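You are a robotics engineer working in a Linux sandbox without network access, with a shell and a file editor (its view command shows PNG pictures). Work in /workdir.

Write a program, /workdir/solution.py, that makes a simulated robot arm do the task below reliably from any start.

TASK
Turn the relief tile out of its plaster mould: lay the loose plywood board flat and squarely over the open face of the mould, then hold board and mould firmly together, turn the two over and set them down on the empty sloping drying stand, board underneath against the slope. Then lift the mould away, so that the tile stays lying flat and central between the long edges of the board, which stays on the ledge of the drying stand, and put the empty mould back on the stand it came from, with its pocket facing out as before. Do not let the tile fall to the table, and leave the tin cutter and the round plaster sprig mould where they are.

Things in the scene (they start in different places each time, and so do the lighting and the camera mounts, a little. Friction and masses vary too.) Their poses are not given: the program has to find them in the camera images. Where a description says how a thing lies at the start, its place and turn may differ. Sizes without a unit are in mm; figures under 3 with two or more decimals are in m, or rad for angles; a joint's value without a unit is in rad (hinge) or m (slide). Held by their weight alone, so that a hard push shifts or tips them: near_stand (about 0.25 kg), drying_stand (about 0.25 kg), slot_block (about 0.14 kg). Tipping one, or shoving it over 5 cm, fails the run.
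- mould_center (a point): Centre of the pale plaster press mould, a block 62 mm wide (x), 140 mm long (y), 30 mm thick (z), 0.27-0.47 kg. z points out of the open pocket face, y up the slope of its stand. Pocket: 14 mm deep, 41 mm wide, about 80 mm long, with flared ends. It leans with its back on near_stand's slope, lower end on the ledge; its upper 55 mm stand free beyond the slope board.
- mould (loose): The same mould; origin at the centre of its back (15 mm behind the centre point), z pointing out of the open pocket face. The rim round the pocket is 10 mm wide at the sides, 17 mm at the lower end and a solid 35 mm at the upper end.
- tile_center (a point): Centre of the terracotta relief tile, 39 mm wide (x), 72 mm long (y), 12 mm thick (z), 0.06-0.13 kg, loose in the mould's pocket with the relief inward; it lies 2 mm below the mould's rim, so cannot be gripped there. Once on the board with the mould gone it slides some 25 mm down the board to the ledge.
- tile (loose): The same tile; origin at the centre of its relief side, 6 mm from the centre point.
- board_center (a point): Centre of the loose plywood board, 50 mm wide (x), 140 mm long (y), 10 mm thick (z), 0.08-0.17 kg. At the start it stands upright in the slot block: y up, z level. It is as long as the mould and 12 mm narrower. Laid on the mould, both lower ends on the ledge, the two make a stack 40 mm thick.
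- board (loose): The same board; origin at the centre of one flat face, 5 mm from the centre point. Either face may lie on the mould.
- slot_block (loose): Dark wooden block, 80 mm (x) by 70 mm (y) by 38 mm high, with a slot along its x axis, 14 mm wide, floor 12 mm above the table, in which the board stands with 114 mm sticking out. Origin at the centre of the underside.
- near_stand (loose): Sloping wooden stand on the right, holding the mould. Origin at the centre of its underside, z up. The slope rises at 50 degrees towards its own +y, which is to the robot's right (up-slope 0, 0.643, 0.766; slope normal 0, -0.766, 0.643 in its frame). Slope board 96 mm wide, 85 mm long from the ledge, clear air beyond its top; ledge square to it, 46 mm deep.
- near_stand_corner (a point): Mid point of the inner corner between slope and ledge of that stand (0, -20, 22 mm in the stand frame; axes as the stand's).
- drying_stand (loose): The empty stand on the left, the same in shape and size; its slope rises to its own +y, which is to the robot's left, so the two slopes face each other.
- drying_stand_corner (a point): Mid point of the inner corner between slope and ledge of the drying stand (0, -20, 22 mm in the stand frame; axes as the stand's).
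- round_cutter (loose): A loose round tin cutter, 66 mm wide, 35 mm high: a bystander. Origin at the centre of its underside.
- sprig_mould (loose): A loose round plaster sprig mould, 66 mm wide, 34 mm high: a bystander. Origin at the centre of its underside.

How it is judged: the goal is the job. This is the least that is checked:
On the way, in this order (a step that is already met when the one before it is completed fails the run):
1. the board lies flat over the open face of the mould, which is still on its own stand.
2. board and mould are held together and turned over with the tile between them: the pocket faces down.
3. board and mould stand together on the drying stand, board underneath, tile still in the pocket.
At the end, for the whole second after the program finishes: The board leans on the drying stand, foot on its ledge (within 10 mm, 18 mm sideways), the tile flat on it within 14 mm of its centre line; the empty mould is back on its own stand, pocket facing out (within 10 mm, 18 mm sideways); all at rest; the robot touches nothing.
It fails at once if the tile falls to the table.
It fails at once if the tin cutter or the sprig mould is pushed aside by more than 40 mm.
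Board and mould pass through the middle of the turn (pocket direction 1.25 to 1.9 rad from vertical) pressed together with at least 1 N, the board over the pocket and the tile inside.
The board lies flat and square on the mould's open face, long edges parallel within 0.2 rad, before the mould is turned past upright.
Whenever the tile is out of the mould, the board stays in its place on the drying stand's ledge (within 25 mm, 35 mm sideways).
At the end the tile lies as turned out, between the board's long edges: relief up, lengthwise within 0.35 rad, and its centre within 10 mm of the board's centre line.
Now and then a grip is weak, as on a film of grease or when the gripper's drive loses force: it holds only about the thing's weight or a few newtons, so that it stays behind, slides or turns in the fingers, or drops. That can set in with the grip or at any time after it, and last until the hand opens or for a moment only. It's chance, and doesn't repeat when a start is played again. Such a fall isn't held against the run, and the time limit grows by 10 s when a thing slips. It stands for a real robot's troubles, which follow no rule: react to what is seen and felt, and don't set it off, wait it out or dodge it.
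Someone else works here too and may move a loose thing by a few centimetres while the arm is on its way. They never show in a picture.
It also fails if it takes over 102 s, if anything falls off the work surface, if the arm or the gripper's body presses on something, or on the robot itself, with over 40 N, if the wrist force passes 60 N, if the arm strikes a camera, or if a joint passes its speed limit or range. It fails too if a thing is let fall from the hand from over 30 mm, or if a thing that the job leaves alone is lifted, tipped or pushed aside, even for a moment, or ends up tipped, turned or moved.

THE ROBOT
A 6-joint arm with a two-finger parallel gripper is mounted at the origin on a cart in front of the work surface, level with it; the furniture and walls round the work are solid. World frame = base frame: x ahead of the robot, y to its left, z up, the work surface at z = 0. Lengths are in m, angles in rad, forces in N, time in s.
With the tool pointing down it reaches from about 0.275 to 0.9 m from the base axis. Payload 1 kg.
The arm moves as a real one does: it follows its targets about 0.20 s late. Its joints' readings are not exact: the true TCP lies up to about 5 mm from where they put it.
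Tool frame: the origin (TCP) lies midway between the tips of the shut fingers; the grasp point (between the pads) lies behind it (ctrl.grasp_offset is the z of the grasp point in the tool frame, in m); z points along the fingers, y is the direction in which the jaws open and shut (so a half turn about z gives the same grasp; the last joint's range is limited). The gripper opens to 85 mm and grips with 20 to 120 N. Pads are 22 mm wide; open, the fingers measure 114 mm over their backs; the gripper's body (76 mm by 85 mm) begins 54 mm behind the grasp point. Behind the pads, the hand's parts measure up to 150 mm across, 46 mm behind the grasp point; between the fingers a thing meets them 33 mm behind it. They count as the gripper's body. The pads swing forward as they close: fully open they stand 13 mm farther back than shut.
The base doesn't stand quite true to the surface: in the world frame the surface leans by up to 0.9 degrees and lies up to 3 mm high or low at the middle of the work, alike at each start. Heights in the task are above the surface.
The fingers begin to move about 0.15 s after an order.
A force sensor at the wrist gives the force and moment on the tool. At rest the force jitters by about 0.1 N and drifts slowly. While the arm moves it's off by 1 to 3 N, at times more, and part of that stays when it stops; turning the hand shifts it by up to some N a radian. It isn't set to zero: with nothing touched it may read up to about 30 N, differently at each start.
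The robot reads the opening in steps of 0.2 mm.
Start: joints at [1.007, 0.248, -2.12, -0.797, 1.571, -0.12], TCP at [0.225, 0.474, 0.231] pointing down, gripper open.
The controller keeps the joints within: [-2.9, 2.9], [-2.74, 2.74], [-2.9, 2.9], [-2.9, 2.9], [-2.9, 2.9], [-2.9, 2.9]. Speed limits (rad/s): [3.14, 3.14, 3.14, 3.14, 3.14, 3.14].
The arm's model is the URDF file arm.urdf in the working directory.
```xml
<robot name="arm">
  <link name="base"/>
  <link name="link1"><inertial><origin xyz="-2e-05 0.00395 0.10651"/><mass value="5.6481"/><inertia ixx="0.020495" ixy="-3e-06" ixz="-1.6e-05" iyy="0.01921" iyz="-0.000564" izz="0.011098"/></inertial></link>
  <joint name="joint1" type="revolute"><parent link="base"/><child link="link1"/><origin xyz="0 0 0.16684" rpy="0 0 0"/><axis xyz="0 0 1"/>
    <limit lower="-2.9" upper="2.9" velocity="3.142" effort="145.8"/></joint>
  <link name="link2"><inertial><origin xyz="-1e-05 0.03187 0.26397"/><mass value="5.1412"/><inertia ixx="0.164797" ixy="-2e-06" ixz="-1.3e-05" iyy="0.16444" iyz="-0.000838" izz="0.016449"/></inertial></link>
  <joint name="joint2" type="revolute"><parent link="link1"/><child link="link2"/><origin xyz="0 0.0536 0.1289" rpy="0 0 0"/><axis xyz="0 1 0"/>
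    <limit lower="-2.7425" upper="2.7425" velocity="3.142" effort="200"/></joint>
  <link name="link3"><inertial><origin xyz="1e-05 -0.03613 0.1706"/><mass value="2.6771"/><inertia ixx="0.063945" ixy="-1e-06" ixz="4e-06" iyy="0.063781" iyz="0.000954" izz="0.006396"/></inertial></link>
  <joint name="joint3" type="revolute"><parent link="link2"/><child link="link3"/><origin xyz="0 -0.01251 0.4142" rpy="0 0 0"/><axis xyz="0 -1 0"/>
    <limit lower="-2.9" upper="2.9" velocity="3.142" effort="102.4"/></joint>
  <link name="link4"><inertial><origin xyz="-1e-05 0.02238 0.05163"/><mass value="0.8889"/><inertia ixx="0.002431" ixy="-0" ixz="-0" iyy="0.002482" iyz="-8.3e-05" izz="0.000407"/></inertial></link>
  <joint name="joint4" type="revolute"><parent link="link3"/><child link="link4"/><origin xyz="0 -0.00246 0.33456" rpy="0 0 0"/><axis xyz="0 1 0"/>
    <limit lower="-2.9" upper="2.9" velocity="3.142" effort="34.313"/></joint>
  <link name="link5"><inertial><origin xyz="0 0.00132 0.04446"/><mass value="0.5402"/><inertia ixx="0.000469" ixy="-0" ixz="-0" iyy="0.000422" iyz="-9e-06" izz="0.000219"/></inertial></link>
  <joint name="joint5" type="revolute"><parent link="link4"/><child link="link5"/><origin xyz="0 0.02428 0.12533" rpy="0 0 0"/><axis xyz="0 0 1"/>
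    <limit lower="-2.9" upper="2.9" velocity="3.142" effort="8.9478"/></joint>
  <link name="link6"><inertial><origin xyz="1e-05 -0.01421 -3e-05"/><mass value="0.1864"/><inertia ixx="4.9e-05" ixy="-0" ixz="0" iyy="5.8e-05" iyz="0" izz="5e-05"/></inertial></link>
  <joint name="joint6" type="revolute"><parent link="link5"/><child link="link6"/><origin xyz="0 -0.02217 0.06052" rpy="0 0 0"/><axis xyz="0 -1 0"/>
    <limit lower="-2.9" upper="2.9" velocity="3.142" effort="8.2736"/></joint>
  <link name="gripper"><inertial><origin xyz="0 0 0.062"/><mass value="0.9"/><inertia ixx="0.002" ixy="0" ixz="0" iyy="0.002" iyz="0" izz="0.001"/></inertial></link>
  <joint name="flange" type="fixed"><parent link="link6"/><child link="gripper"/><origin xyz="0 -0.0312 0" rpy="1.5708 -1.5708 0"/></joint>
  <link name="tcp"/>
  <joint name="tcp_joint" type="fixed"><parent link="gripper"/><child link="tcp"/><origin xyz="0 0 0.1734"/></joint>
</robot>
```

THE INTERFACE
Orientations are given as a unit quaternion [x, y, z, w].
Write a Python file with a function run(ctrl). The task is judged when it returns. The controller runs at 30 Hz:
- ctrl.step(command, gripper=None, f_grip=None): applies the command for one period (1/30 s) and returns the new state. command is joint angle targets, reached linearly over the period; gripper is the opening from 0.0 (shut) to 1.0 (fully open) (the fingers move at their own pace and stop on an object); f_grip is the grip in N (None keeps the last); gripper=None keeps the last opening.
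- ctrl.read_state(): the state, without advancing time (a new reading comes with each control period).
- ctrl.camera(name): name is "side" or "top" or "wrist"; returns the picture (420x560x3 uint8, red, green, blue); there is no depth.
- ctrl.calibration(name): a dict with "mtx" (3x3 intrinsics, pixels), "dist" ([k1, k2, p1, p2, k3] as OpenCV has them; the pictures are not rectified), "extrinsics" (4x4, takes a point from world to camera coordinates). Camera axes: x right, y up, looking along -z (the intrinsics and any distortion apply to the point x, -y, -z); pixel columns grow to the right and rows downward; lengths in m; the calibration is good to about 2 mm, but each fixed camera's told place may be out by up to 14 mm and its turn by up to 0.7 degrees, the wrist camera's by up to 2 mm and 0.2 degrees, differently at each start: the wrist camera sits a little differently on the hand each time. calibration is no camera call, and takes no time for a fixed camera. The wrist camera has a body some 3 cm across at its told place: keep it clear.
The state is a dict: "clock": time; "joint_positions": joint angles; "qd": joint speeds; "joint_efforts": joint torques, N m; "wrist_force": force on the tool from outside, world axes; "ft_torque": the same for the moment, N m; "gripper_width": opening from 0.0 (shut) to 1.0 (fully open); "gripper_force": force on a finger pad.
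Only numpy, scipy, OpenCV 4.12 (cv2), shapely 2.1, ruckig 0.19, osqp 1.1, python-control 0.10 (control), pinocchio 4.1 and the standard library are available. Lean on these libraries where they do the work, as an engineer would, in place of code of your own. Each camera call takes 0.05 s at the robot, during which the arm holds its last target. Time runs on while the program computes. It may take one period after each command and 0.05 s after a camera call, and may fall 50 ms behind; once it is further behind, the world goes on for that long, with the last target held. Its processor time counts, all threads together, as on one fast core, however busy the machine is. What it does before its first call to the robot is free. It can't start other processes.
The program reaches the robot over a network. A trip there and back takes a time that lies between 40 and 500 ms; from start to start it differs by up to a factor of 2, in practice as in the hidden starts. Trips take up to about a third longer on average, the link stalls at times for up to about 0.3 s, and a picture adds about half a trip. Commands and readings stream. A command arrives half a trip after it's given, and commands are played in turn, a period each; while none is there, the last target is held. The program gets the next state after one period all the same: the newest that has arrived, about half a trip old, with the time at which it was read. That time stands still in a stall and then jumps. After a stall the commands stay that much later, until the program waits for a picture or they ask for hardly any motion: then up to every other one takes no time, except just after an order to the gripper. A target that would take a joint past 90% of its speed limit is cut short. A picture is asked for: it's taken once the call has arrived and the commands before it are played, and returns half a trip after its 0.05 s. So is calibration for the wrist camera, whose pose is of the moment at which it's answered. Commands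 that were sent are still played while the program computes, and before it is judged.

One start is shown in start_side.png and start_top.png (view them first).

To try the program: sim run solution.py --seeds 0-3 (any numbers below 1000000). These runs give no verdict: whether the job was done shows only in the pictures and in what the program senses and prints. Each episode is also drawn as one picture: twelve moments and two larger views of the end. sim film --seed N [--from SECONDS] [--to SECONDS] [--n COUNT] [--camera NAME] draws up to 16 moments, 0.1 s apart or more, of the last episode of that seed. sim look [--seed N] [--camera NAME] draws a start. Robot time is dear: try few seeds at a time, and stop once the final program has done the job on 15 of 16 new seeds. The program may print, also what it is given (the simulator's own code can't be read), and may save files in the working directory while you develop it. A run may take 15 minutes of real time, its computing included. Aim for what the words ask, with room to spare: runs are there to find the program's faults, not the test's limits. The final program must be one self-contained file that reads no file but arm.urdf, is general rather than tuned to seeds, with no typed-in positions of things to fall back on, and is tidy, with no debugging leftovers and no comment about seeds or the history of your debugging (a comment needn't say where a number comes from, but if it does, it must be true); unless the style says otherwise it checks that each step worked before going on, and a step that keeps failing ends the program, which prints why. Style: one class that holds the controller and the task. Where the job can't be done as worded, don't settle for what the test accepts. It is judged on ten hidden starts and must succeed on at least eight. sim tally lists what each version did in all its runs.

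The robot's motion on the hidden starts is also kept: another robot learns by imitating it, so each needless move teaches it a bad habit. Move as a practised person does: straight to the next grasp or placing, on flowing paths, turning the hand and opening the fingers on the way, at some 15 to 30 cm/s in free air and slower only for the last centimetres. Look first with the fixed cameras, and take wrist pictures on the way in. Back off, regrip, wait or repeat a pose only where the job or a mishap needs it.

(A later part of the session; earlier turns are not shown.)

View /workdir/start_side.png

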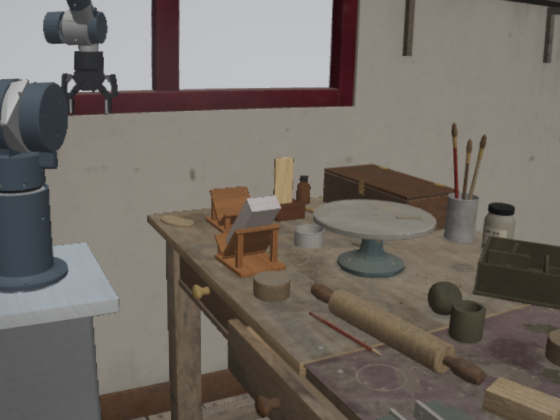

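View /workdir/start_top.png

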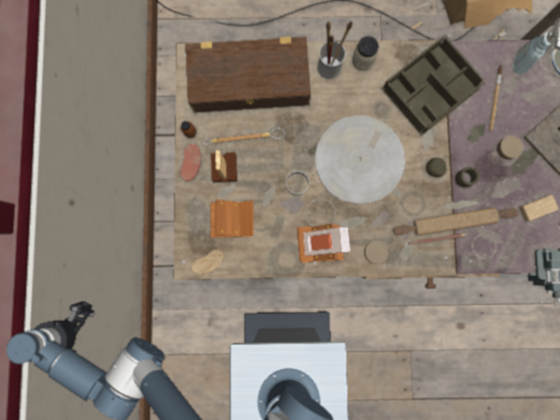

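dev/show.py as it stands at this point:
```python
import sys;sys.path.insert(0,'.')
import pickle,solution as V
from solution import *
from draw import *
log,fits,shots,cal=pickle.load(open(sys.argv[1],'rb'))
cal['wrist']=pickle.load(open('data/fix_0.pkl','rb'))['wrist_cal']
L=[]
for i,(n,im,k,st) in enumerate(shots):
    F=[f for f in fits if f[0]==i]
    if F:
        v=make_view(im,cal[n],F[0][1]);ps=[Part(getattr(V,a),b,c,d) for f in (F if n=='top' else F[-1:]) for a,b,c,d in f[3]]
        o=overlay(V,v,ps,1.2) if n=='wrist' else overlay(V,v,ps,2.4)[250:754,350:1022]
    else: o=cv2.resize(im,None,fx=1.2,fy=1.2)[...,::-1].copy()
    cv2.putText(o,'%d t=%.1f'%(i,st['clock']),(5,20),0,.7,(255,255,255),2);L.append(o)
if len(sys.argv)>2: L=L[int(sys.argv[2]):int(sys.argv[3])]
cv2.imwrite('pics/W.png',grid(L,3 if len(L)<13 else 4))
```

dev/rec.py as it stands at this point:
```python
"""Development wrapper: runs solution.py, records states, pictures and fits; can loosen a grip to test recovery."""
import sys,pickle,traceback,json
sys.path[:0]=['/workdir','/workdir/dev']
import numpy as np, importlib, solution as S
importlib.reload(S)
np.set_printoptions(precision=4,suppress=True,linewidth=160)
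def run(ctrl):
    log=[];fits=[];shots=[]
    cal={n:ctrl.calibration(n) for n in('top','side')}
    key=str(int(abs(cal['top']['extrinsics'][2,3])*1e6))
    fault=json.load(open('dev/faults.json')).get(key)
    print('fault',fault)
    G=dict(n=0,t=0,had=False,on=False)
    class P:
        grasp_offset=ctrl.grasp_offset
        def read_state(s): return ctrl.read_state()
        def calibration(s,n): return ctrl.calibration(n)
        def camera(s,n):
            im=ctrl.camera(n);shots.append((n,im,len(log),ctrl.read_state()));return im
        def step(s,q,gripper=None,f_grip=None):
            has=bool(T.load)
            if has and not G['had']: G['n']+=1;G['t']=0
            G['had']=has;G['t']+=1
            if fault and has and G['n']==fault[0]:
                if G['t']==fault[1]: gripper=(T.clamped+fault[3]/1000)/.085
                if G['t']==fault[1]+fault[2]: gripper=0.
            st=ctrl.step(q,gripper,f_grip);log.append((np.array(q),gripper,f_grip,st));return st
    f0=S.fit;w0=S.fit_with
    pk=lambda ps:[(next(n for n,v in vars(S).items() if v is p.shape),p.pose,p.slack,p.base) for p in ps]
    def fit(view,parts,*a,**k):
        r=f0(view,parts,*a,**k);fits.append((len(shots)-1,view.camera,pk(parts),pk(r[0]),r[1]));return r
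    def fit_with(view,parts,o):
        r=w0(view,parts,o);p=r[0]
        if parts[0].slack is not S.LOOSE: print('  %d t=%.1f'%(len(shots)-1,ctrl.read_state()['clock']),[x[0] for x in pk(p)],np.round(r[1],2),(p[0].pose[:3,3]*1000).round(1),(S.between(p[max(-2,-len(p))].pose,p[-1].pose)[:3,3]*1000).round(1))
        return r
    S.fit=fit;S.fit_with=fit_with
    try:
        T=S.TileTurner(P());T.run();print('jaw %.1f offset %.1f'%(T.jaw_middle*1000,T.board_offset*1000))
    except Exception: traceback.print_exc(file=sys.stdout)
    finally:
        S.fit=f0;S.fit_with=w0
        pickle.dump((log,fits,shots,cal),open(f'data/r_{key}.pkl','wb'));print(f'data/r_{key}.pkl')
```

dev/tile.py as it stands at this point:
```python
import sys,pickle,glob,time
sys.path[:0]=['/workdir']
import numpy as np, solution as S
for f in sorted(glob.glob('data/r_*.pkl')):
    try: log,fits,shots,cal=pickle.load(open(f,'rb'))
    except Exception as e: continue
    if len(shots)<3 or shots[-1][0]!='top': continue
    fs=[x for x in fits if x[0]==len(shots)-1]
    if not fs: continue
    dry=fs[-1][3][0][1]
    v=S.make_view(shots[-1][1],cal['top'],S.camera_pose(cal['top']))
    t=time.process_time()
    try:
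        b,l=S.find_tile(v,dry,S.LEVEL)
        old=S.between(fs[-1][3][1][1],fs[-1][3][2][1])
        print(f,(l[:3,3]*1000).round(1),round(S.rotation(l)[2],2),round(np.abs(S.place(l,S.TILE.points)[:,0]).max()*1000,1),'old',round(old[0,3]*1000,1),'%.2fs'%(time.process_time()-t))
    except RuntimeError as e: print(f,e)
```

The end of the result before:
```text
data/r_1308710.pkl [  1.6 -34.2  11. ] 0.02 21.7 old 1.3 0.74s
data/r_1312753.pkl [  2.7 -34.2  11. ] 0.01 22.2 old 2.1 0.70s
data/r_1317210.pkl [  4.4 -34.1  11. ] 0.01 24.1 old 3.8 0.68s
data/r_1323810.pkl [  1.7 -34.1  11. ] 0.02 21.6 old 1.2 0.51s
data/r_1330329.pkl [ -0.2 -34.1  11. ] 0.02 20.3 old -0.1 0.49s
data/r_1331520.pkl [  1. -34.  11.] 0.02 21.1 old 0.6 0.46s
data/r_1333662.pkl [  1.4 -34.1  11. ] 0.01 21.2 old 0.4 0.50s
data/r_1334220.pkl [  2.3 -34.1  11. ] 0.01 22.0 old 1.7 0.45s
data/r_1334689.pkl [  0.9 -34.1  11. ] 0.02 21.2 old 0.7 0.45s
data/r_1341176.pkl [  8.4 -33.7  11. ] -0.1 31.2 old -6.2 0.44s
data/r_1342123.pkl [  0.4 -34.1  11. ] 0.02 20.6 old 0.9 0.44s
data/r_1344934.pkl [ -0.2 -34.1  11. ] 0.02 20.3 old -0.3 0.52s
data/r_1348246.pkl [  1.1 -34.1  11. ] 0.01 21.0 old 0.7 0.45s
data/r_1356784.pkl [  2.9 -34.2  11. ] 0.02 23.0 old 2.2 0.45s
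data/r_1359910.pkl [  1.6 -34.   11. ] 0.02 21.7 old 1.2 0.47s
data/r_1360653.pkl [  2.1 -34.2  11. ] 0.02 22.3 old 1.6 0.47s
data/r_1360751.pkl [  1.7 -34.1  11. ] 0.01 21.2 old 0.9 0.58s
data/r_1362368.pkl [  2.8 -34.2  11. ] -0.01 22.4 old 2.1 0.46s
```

```bash
cd /workdir && python - <<'E'
r=open('dev/rec.py').read()
if 'overhangs' not in r:
    r=r.replace("    S.fit=fit;S.fit_with=fit_with\n","""    S.fit=fit;S.fit_with=fit_with
    o0=S.overhangs;N=[0]
    def ov(t):
        N[0]+=1;print('  tile',(t[:3,3]*1000).round(1),round(S.rotation(t)[2],2),o0(t))
        return o0(t) or bool(fault and len(fault)>4 and N[0]<=2)
    S.overhangs=ov
""").replace("S.fit=f0;S.fit_with=w0\n","S.fit=f0;S.fit_with=w0;S.overhangs=o0\n")
    open('dev/rec.py','w').write(r)
E
echo '{"1341176":[3,24,200,10,1],"1317210":[3,20,200,10,1]}' > dev/faults.json
sim run dev/rec.py --seeds 104,105 2>&1 | tail -70
```

```text
seed 104: ran (34.72 s, 1.77 s of it while the program computed)
  peaks (forces smoothed over 0.04 s; joint_speed as a share of its limit): {'wrist_N': 6.84, 'joint_speed': 0.51}
  printed:
    fault [3, 20, 200, 10, 1]
      1 t=4.5 ['BLOCK', 'BOARD'] [0.94 0.98] [623.4 120.5   0.9] [-1.3 -0.4 82.1]
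      2 t=9.1 ['STAND', 'FULL_MOULD', 'BOARD'] [0.92 0.99 0.95] [ 445.  -104.4    2. ] [-3.4 68.1 56.4]
      3 t=12.7 ['STAND', 'MOULD', 'BOARD'] [0.85 0.92 1.  ] [ 445.9 -106.4    1.5] [-0.6  0.1 19.8]
      4 t=17.1 ['STAND', 'MOULD', 'BOARD'] [0.96 0.98 1.  ] [462.7 142.1   3.2] [-1.5  2.1 19.6]
      5 t=20.6 ['STAND', 'MOULD'] [0.92 1.  ] [462.5 144.6   1.1] [ 1.9  5.8 91.8]
      6 t=25.2 ['STAND', 'MOULD'] [0.95 0.43] [ 445.3 -104.7    2.6] [ -2.9  19.7 167. ]
      7 t=28.2 ['STAND', 'MOULD'] [0.87 0.78] [ 445.8 -105.3    3.8] [-1.5 13.1 85.6]
      8 t=28.5 ['STAND', 'BOARD', 'TILE'] [0.91 0.7  0.46] [445.  148.6   1.1] [ -5.9 -34.   11. ]
    28.1 s, check_tile: the tile is not to be seen on the board.
      9 t=31.2 ['STAND', 'BOARD', 'TILE'] [0.76 0.   0.  ] [461.5 146.    3.1] [ -0. -34.  11.]
    31.2 s, check_tile: the tile is not to be seen on the board.
      10 t=31.8 ['STAND', 'BOARD', 'TILE'] [0.77 0.   0.  ] [462.4 145.2   3.9] [ -0. -34.  11.]
    31.8 s, check_tile: the tile is not to be seen on the board.
      11 t=32.5 ['STAND', 'BOARD', 'TILE'] [0.76 0.   0.  ] [462.4 145.2   3.9] [ -0. -34.  11.]
    32.5 s, check_tile: the tile is not to be seen on the board.
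      12 t=33.2 ['STAND', 'BOARD', 'TILE'] [0.77 0.   0.  ] [462.4 145.1   4. ] [ -0. -34.  11.]
    33.2 s, check_tile: the tile is not to be seen on the board.
    Stopping: check_tile cannot be completed.
    jaw 0.6 offset 0.0
    data/r_1317210.pkl
seed 105: ran (61.23 s, 2.77 s of it while the program computed)
  peaks (forces smoothed over 0.04 s; joint_speed as a share of its limit): {'wrist_N': 7.75, 'joint_speed': 0.61}; upsets: ['drying_stand was moved 29 mm at 5.2 s']
  printed:
    fault [3, 24, 200, 10, 1]
      1 t=4.2 ['BLOCK', 'BOARD'] [0.98 0.92] [586.2  96.7   2. ] [-5.8 -0.4 82.1]
      2 t=8.4 ['STAND', 'FULL_MOULD', 'BOARD'] [0.92 1.   0.94] [488.6 -39.7   1.6] [ 3.1 65.1 57.4]
      3 t=12.0 ['STAND', 'MOULD', 'BOARD'] [0.95 0.96 1.  ] [492.3 -42.    0.4] [-0.7  0.1 19.9]
      4 t=16.4 ['STAND', 'MOULD', 'BOARD'] [0.95 0.94 0.99] [512.3 243.9   6. ] [-2.1  3.9 19.6]
      5 t=19.9 ['STAND', 'MOULD'] [0.92 1.  ] [509.2 246.5   3.3] [ 2.6  5.7 91.8]
      6 t=24.5 ['STAND', 'MOULD'] [0.95 0.52] [487.4 -38.5   1.8] [ -5.4  40.2 162.1]
      7 t=27.2 ['STAND', 'MOULD'] [0.25 0.35] [502.5 133.2   0.9] [-1.5 13.5 85.3]
    27.2 s, return_mould: the mould does not lie properly on its stand.
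      8 t=29.9 ['STAND'] [0.92] [491.9 -41.4   1.6] [ 0. -0. -0.]
      8 t=30.0 ['STAND', 'BOARD'] [0.97 0.  ] [512.2 239.    2.9] [-0.  21.2 78.8]
      8 t=30.0 ['BLOCK'] [0.97] [591.   93.9  -0.6] [ 0.  0. -0.]
    29.9 s, return_mould: it is not to be seen clearly.
      9 t=32.0 ['STAND'] [0.93] [491.5 -41.1   1.2] [-0.  0.  0.]
      9 t=32.0 ['STAND', 'BOARD'] [0.87 0.16] [513.3 239.6   3.2] [-3.8 21.2 78.8]
      9 t=32.0 ['BLOCK'] [0.98] [591.2  94.   -1.7] [-0. -0.  0.]
    32.0 s, return_mould: it is not to be seen clearly.
      10 t=34.5 ['STAND'] [0.98] [488.  -43.1   1.3] [-0. -0.  0.]
      10 t=34.5 ['STAND', 'BOARD'] [0.65 0.32] [510.8 238.1   2.7] [ 3.3 21.1 78.8]
      10 t=34.5 ['BLOCK'] [0.97] [588.5  91.5  -2.5] [-0. -0.  0.]
    39.9 s, return_mould: the load has slipped out of the fingers.
      12 t=42.4 ['STAND'] [0.9] [489.2 -43.5   1.3] [-0.  0.  0.]
      12 t=42.5 ['STAND', 'BOARD'] [0.66 0.51] [510.9 237.7   4. ] [ 1.9 21.3 78.9]
      12 t=42.5 ['BLOCK'] [0.96] [589.1  91.1  -2.7] [-0. -0.  0.]
      14 t=50.0 ['STAND', 'MOULD'] [0.92 0.98] [487.8 -38.3   2. ] [  0.3  33.3 160.2]
      15 t=52.7 ['STAND', 'MOULD'] [0.94 0.97] [487.5 -39.4   2.3] [-0.4 13.7 85.1]
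      16 t=53.0 ['STAND', 'BOARD', 'TILE'] [0.83 0.88 0.94] [518.6 255.5   4. ] [  1.8 -34.2  11. ]
      tile [  2.  -34.2  11. ] 0.02 False
    52.7 s, check_tile: the tile seems to reach over the edge of the board.
      17 t=55.7 ['STAND', 'BOARD', 'TILE'] [0.78 0.98 1.  ] [503.9 237.2   3. ] [  0.2 -35.5  10.9]
      tile [  0.2 -35.3  10.9] 0.0 False
      18 t=59.7 ['STAND', 'BOARD', 'TILE'] [0.77 0.97 1.  ] [504.5 236.6   4.1] [ -0.5 -35.5  10.8]
      tile [ -0.5 -35.4  10.9] 0.0 False
    Done: the tile lies -0.5 mm and +0.00 rad off the centre line.
    jaw 2.4 offset 0.0
    data/r_1341176.pkl
seed 104 drawn, picture: /workdir/pics/film_47_104.png
seed 105 drawn, picture: /workdir/pics/film_47_105.png
2 run
```

View /workdir/pics/film_47_104.png

View /workdir/pics/film_47_105.png

```bash
cd /workdir && cat dev/plot.py; python dev/show.py data/r_1317210.pkl; python dev/plot.py data/r_1317210.pkl data/r_1341176.pkl
```

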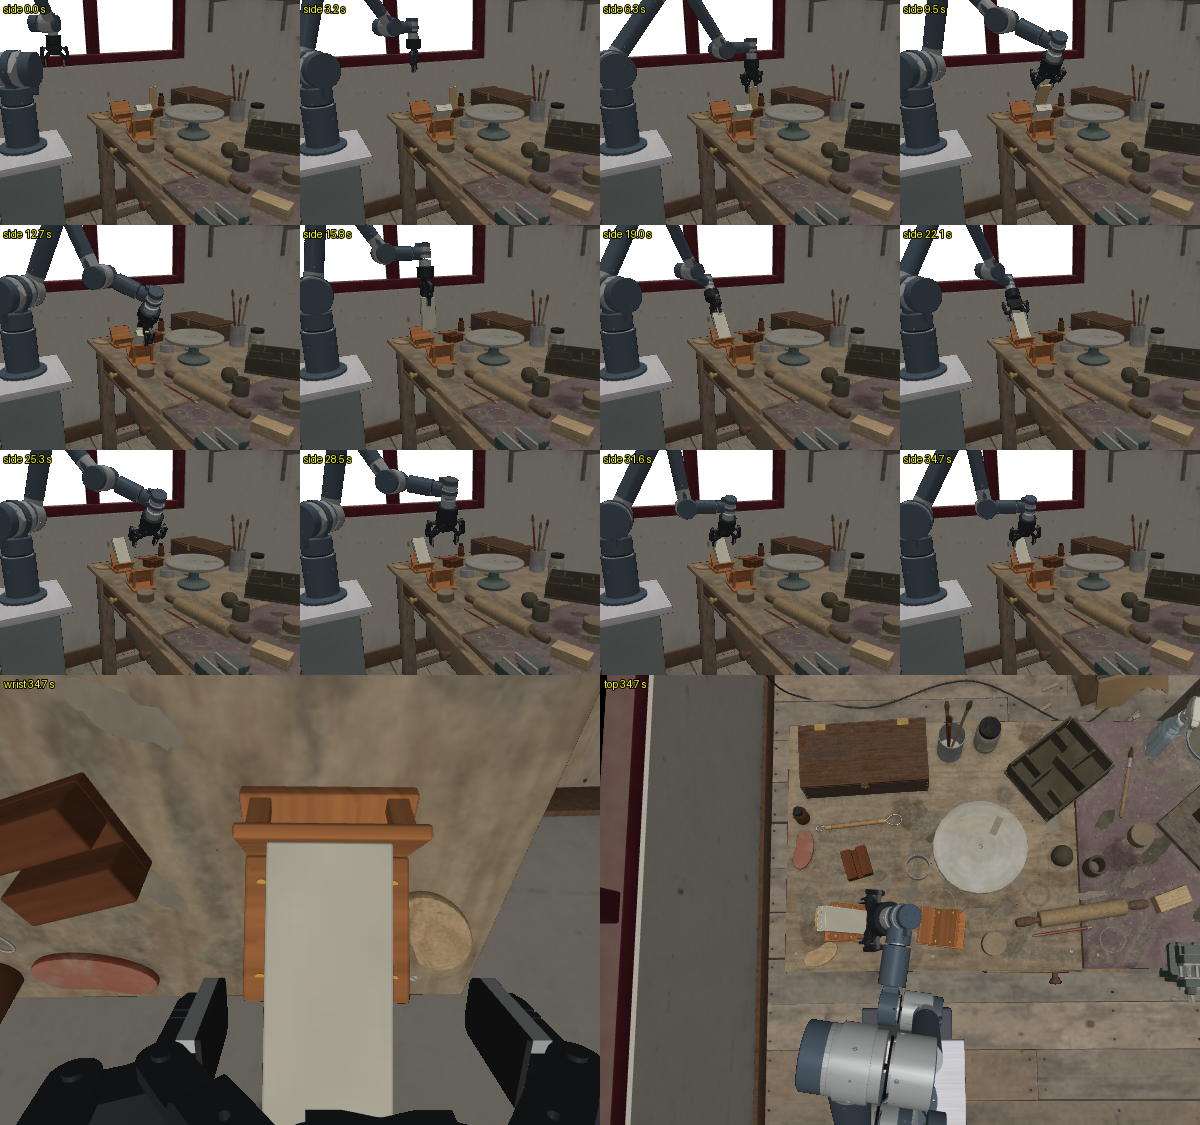

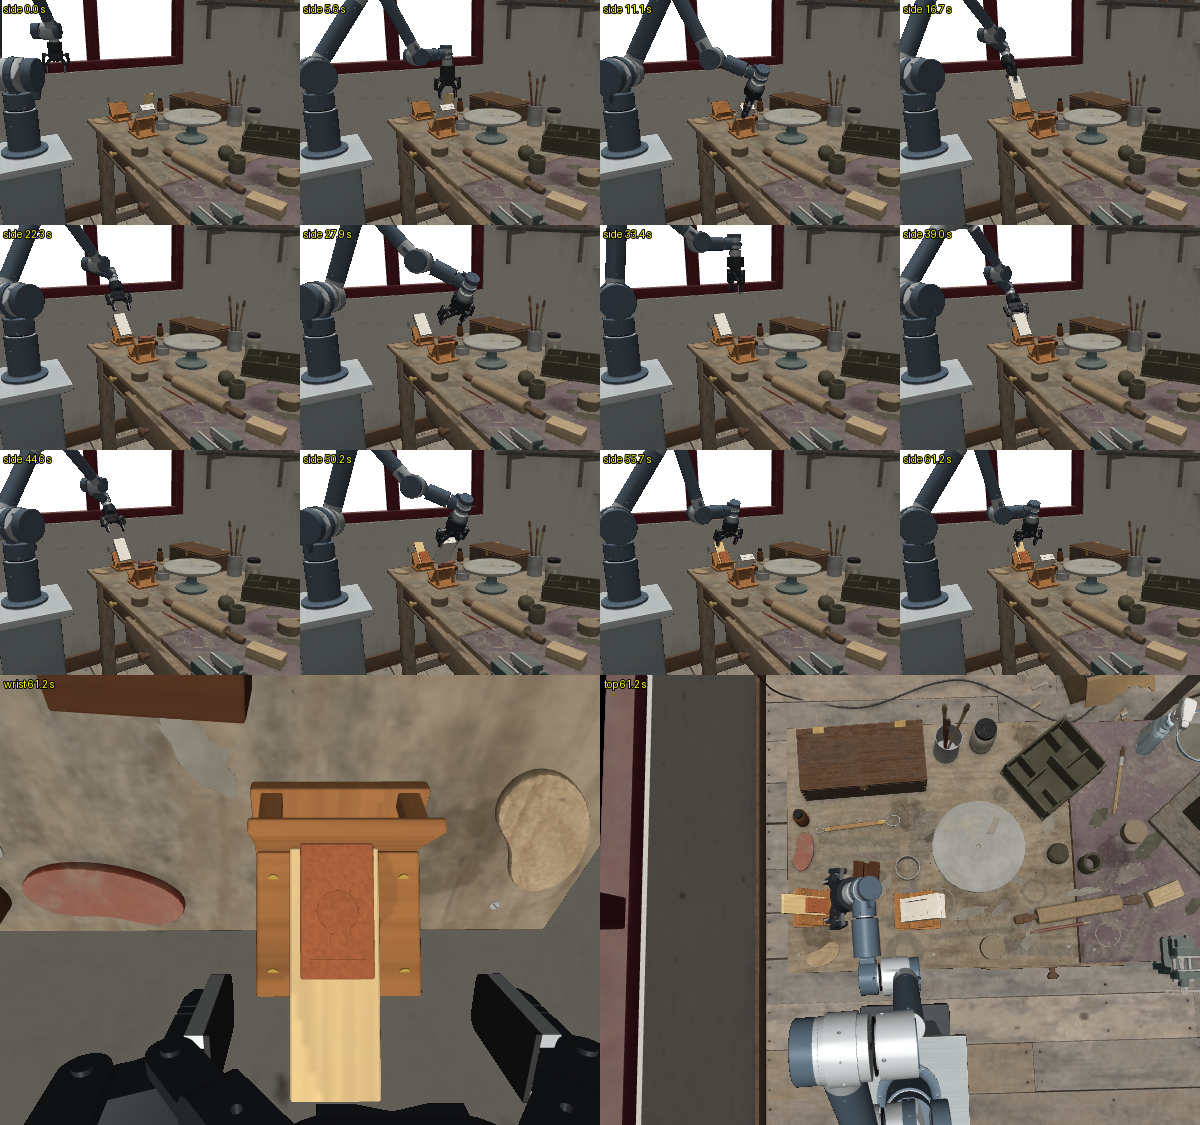

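```text
import sys,pickle,cv2,numpy as np
rows=[]
for f in sys.argv[1:]:
    log,fits,shots,cal=pickle.load(open(f,'rb'))
    t=np.array([l[3]['clock'] for l in log]);F=np.array([l[3]['wrist_force'] for l in log]);F-=F[0]
    M=np.array([l[3]['ft_torque'] for l in log]);M-=M[0]
    w=np.array([l[3]['gripper_width']*85 for l in log]);g=np.array([l[3]['gripper_force'] for l in log])
    W=2000;H=220;im=np.full((2*H,W,3),255,np.uint8);T=max(32,t[-1])
    def ln(y,lo,hi,r,c): cv2.polylines(im,[np.c_[t/T*W,r*H+H-(np.clip(y,lo,hi)-lo)/(hi-lo)*H].astype(np.int32)],0,c,1,cv2.LINE_AA)
    for s in range(int(T)+1):
        cv2.line(im,(int(s/T*W),0),(int(s/T*W),2*H),(225,)*3);cv2.putText(im,str(s),(int(s/T*W),12),0,.4,(0,0,0))
    for v in range(-15,16,5): ln(t*0+v,-15,15,0,(200,)*3)
    for i,c in enumerate([(0,0,255),(0,160,0),(255,0,0)]): ln(F[:,i],-15,15,0,c)
    ln(w,0,110,1,(0,0,0));ln(g,0,110,1,(0,120,255));cv2.putText(im,f,(40,H+20),0,.5,(0,0,0));rows.append(im)
cv2.imwrite('pics/P.png',np.vstack(rows))
```

View /workdir/pics/P.png

```bash
cd /workdir && python dev/show.py data/r_1341176.pkl 8 18; cat > dev/col.py <<'E'
import sys,pickle,glob,time
sys.path[:0]=['/workdir']
import numpy as np, solution as S
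for f in sorted(glob.glob('data/r_*.pkl')):
    try: log,fits,shots,cal=pickle.load(open(f,'rb'))
    except Exception as e: continue
    print(f)
    for i,sh in enumerate(shots):
        fs=[x for x in fits if x[0]==i]
        if not fs or sh[0]!='wrist': continue
        x=fs[-1]
        if x[3][0][0] not in('STAND','BLOCK') or len(x[3])<2: continue
        if 'W' not in globals():
            import os
            W=pickle.load(open('data/wristcal.pkl','rb')) if os.path.exists('data/wristcal.pkl') else None
        parts=[S.Part(getattr(S,n),p,s,b) for n,p,s,b in x[3]]
        exec(open('dev/_wc.py').read())
        v=S.make_view(sh[1],WC,x[1])
        r,c=np.mgrid[:420:6,:560:6].reshape(2,-1);px=np.c_[c,r]
        own=S.nearest(v,px,parts,[k for k,p in enumerate(parts) for _ in p.shape.frames])
        mat=S.nearest(v,px,parts,np.concatenate([p.shape.materials for p in parts]))
        ok=v.colours[mat,r,c]>0
        print('   ',i,[(n[0][:6],round(q,2),round(ok[(own==k)&~v.blind[r,c]].mean(),2)) for k,(n,q) in enumerate(zip(x[3],map(float,x[4])))].__repr__().replace('np.float64',''))
E
grep -n "wrist\|mtx" dev/show.py
```

View /workdir/pics/W.png

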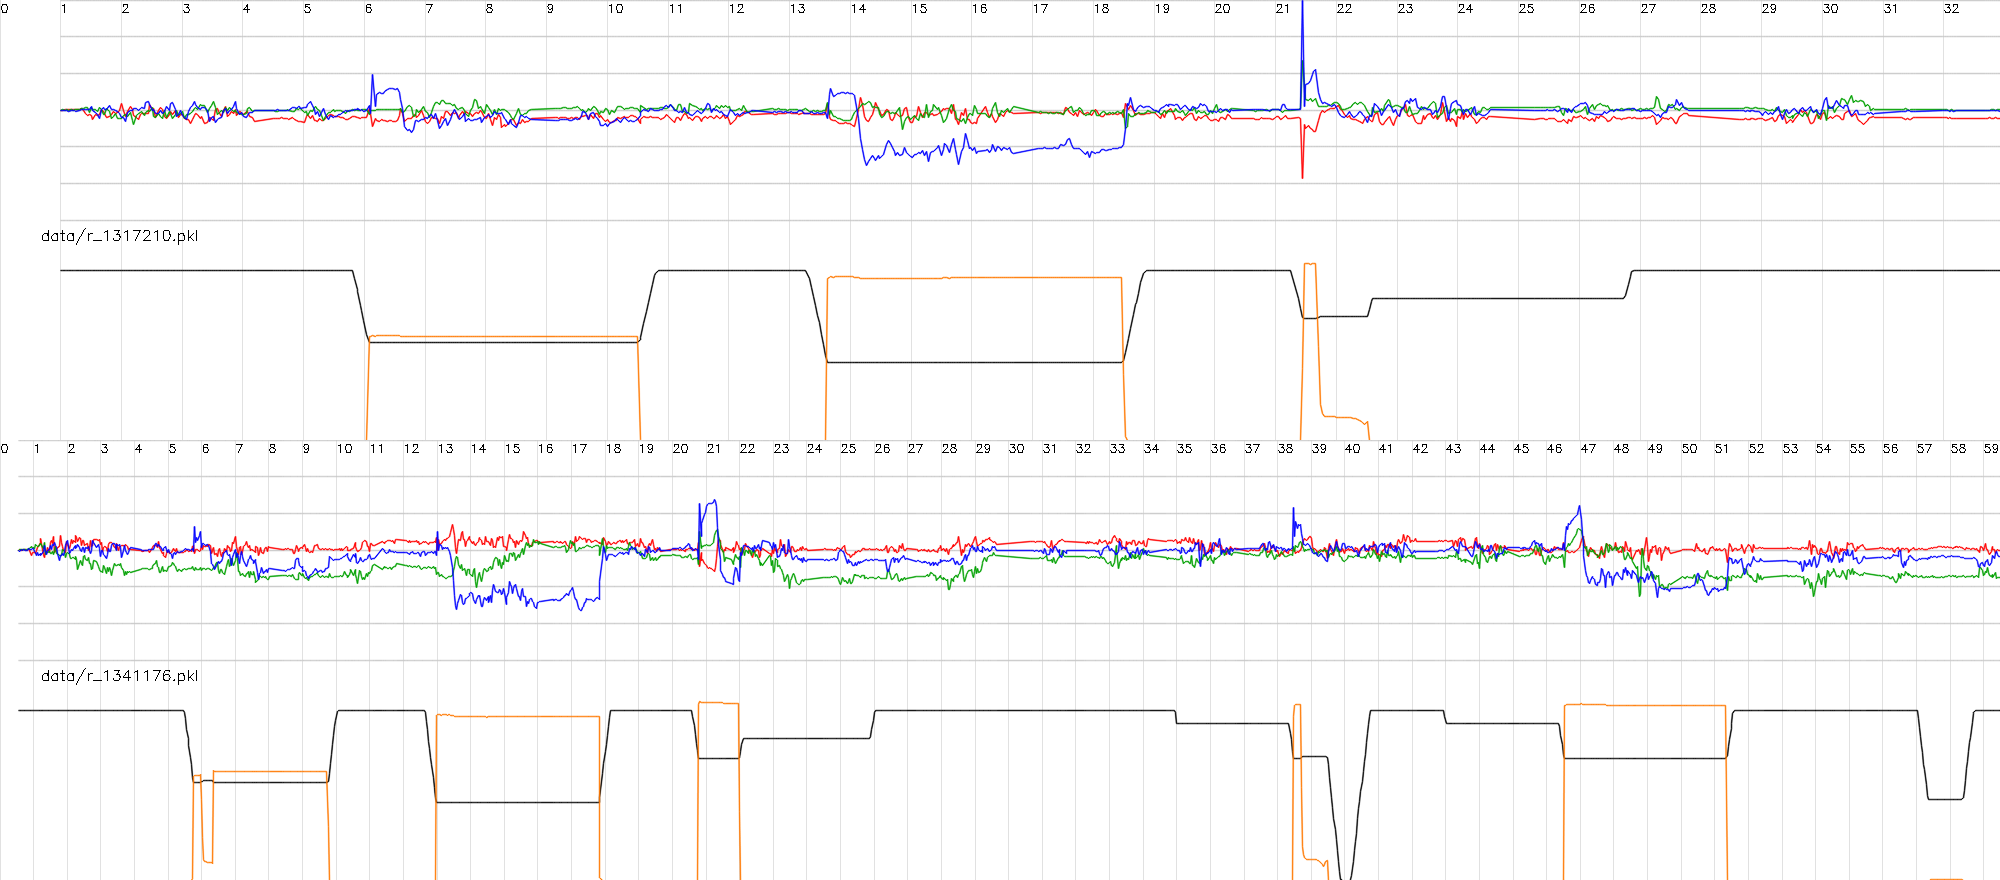

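```text
6:cal['wrist']=pickle.load(open('data/fix_0.pkl','rb'))['wrist_cal']
12:        o=overlay(V,v,ps,1.2) if n=='wrist' else overlay(V,v,ps,2.4)[250:754,350:1022]
```

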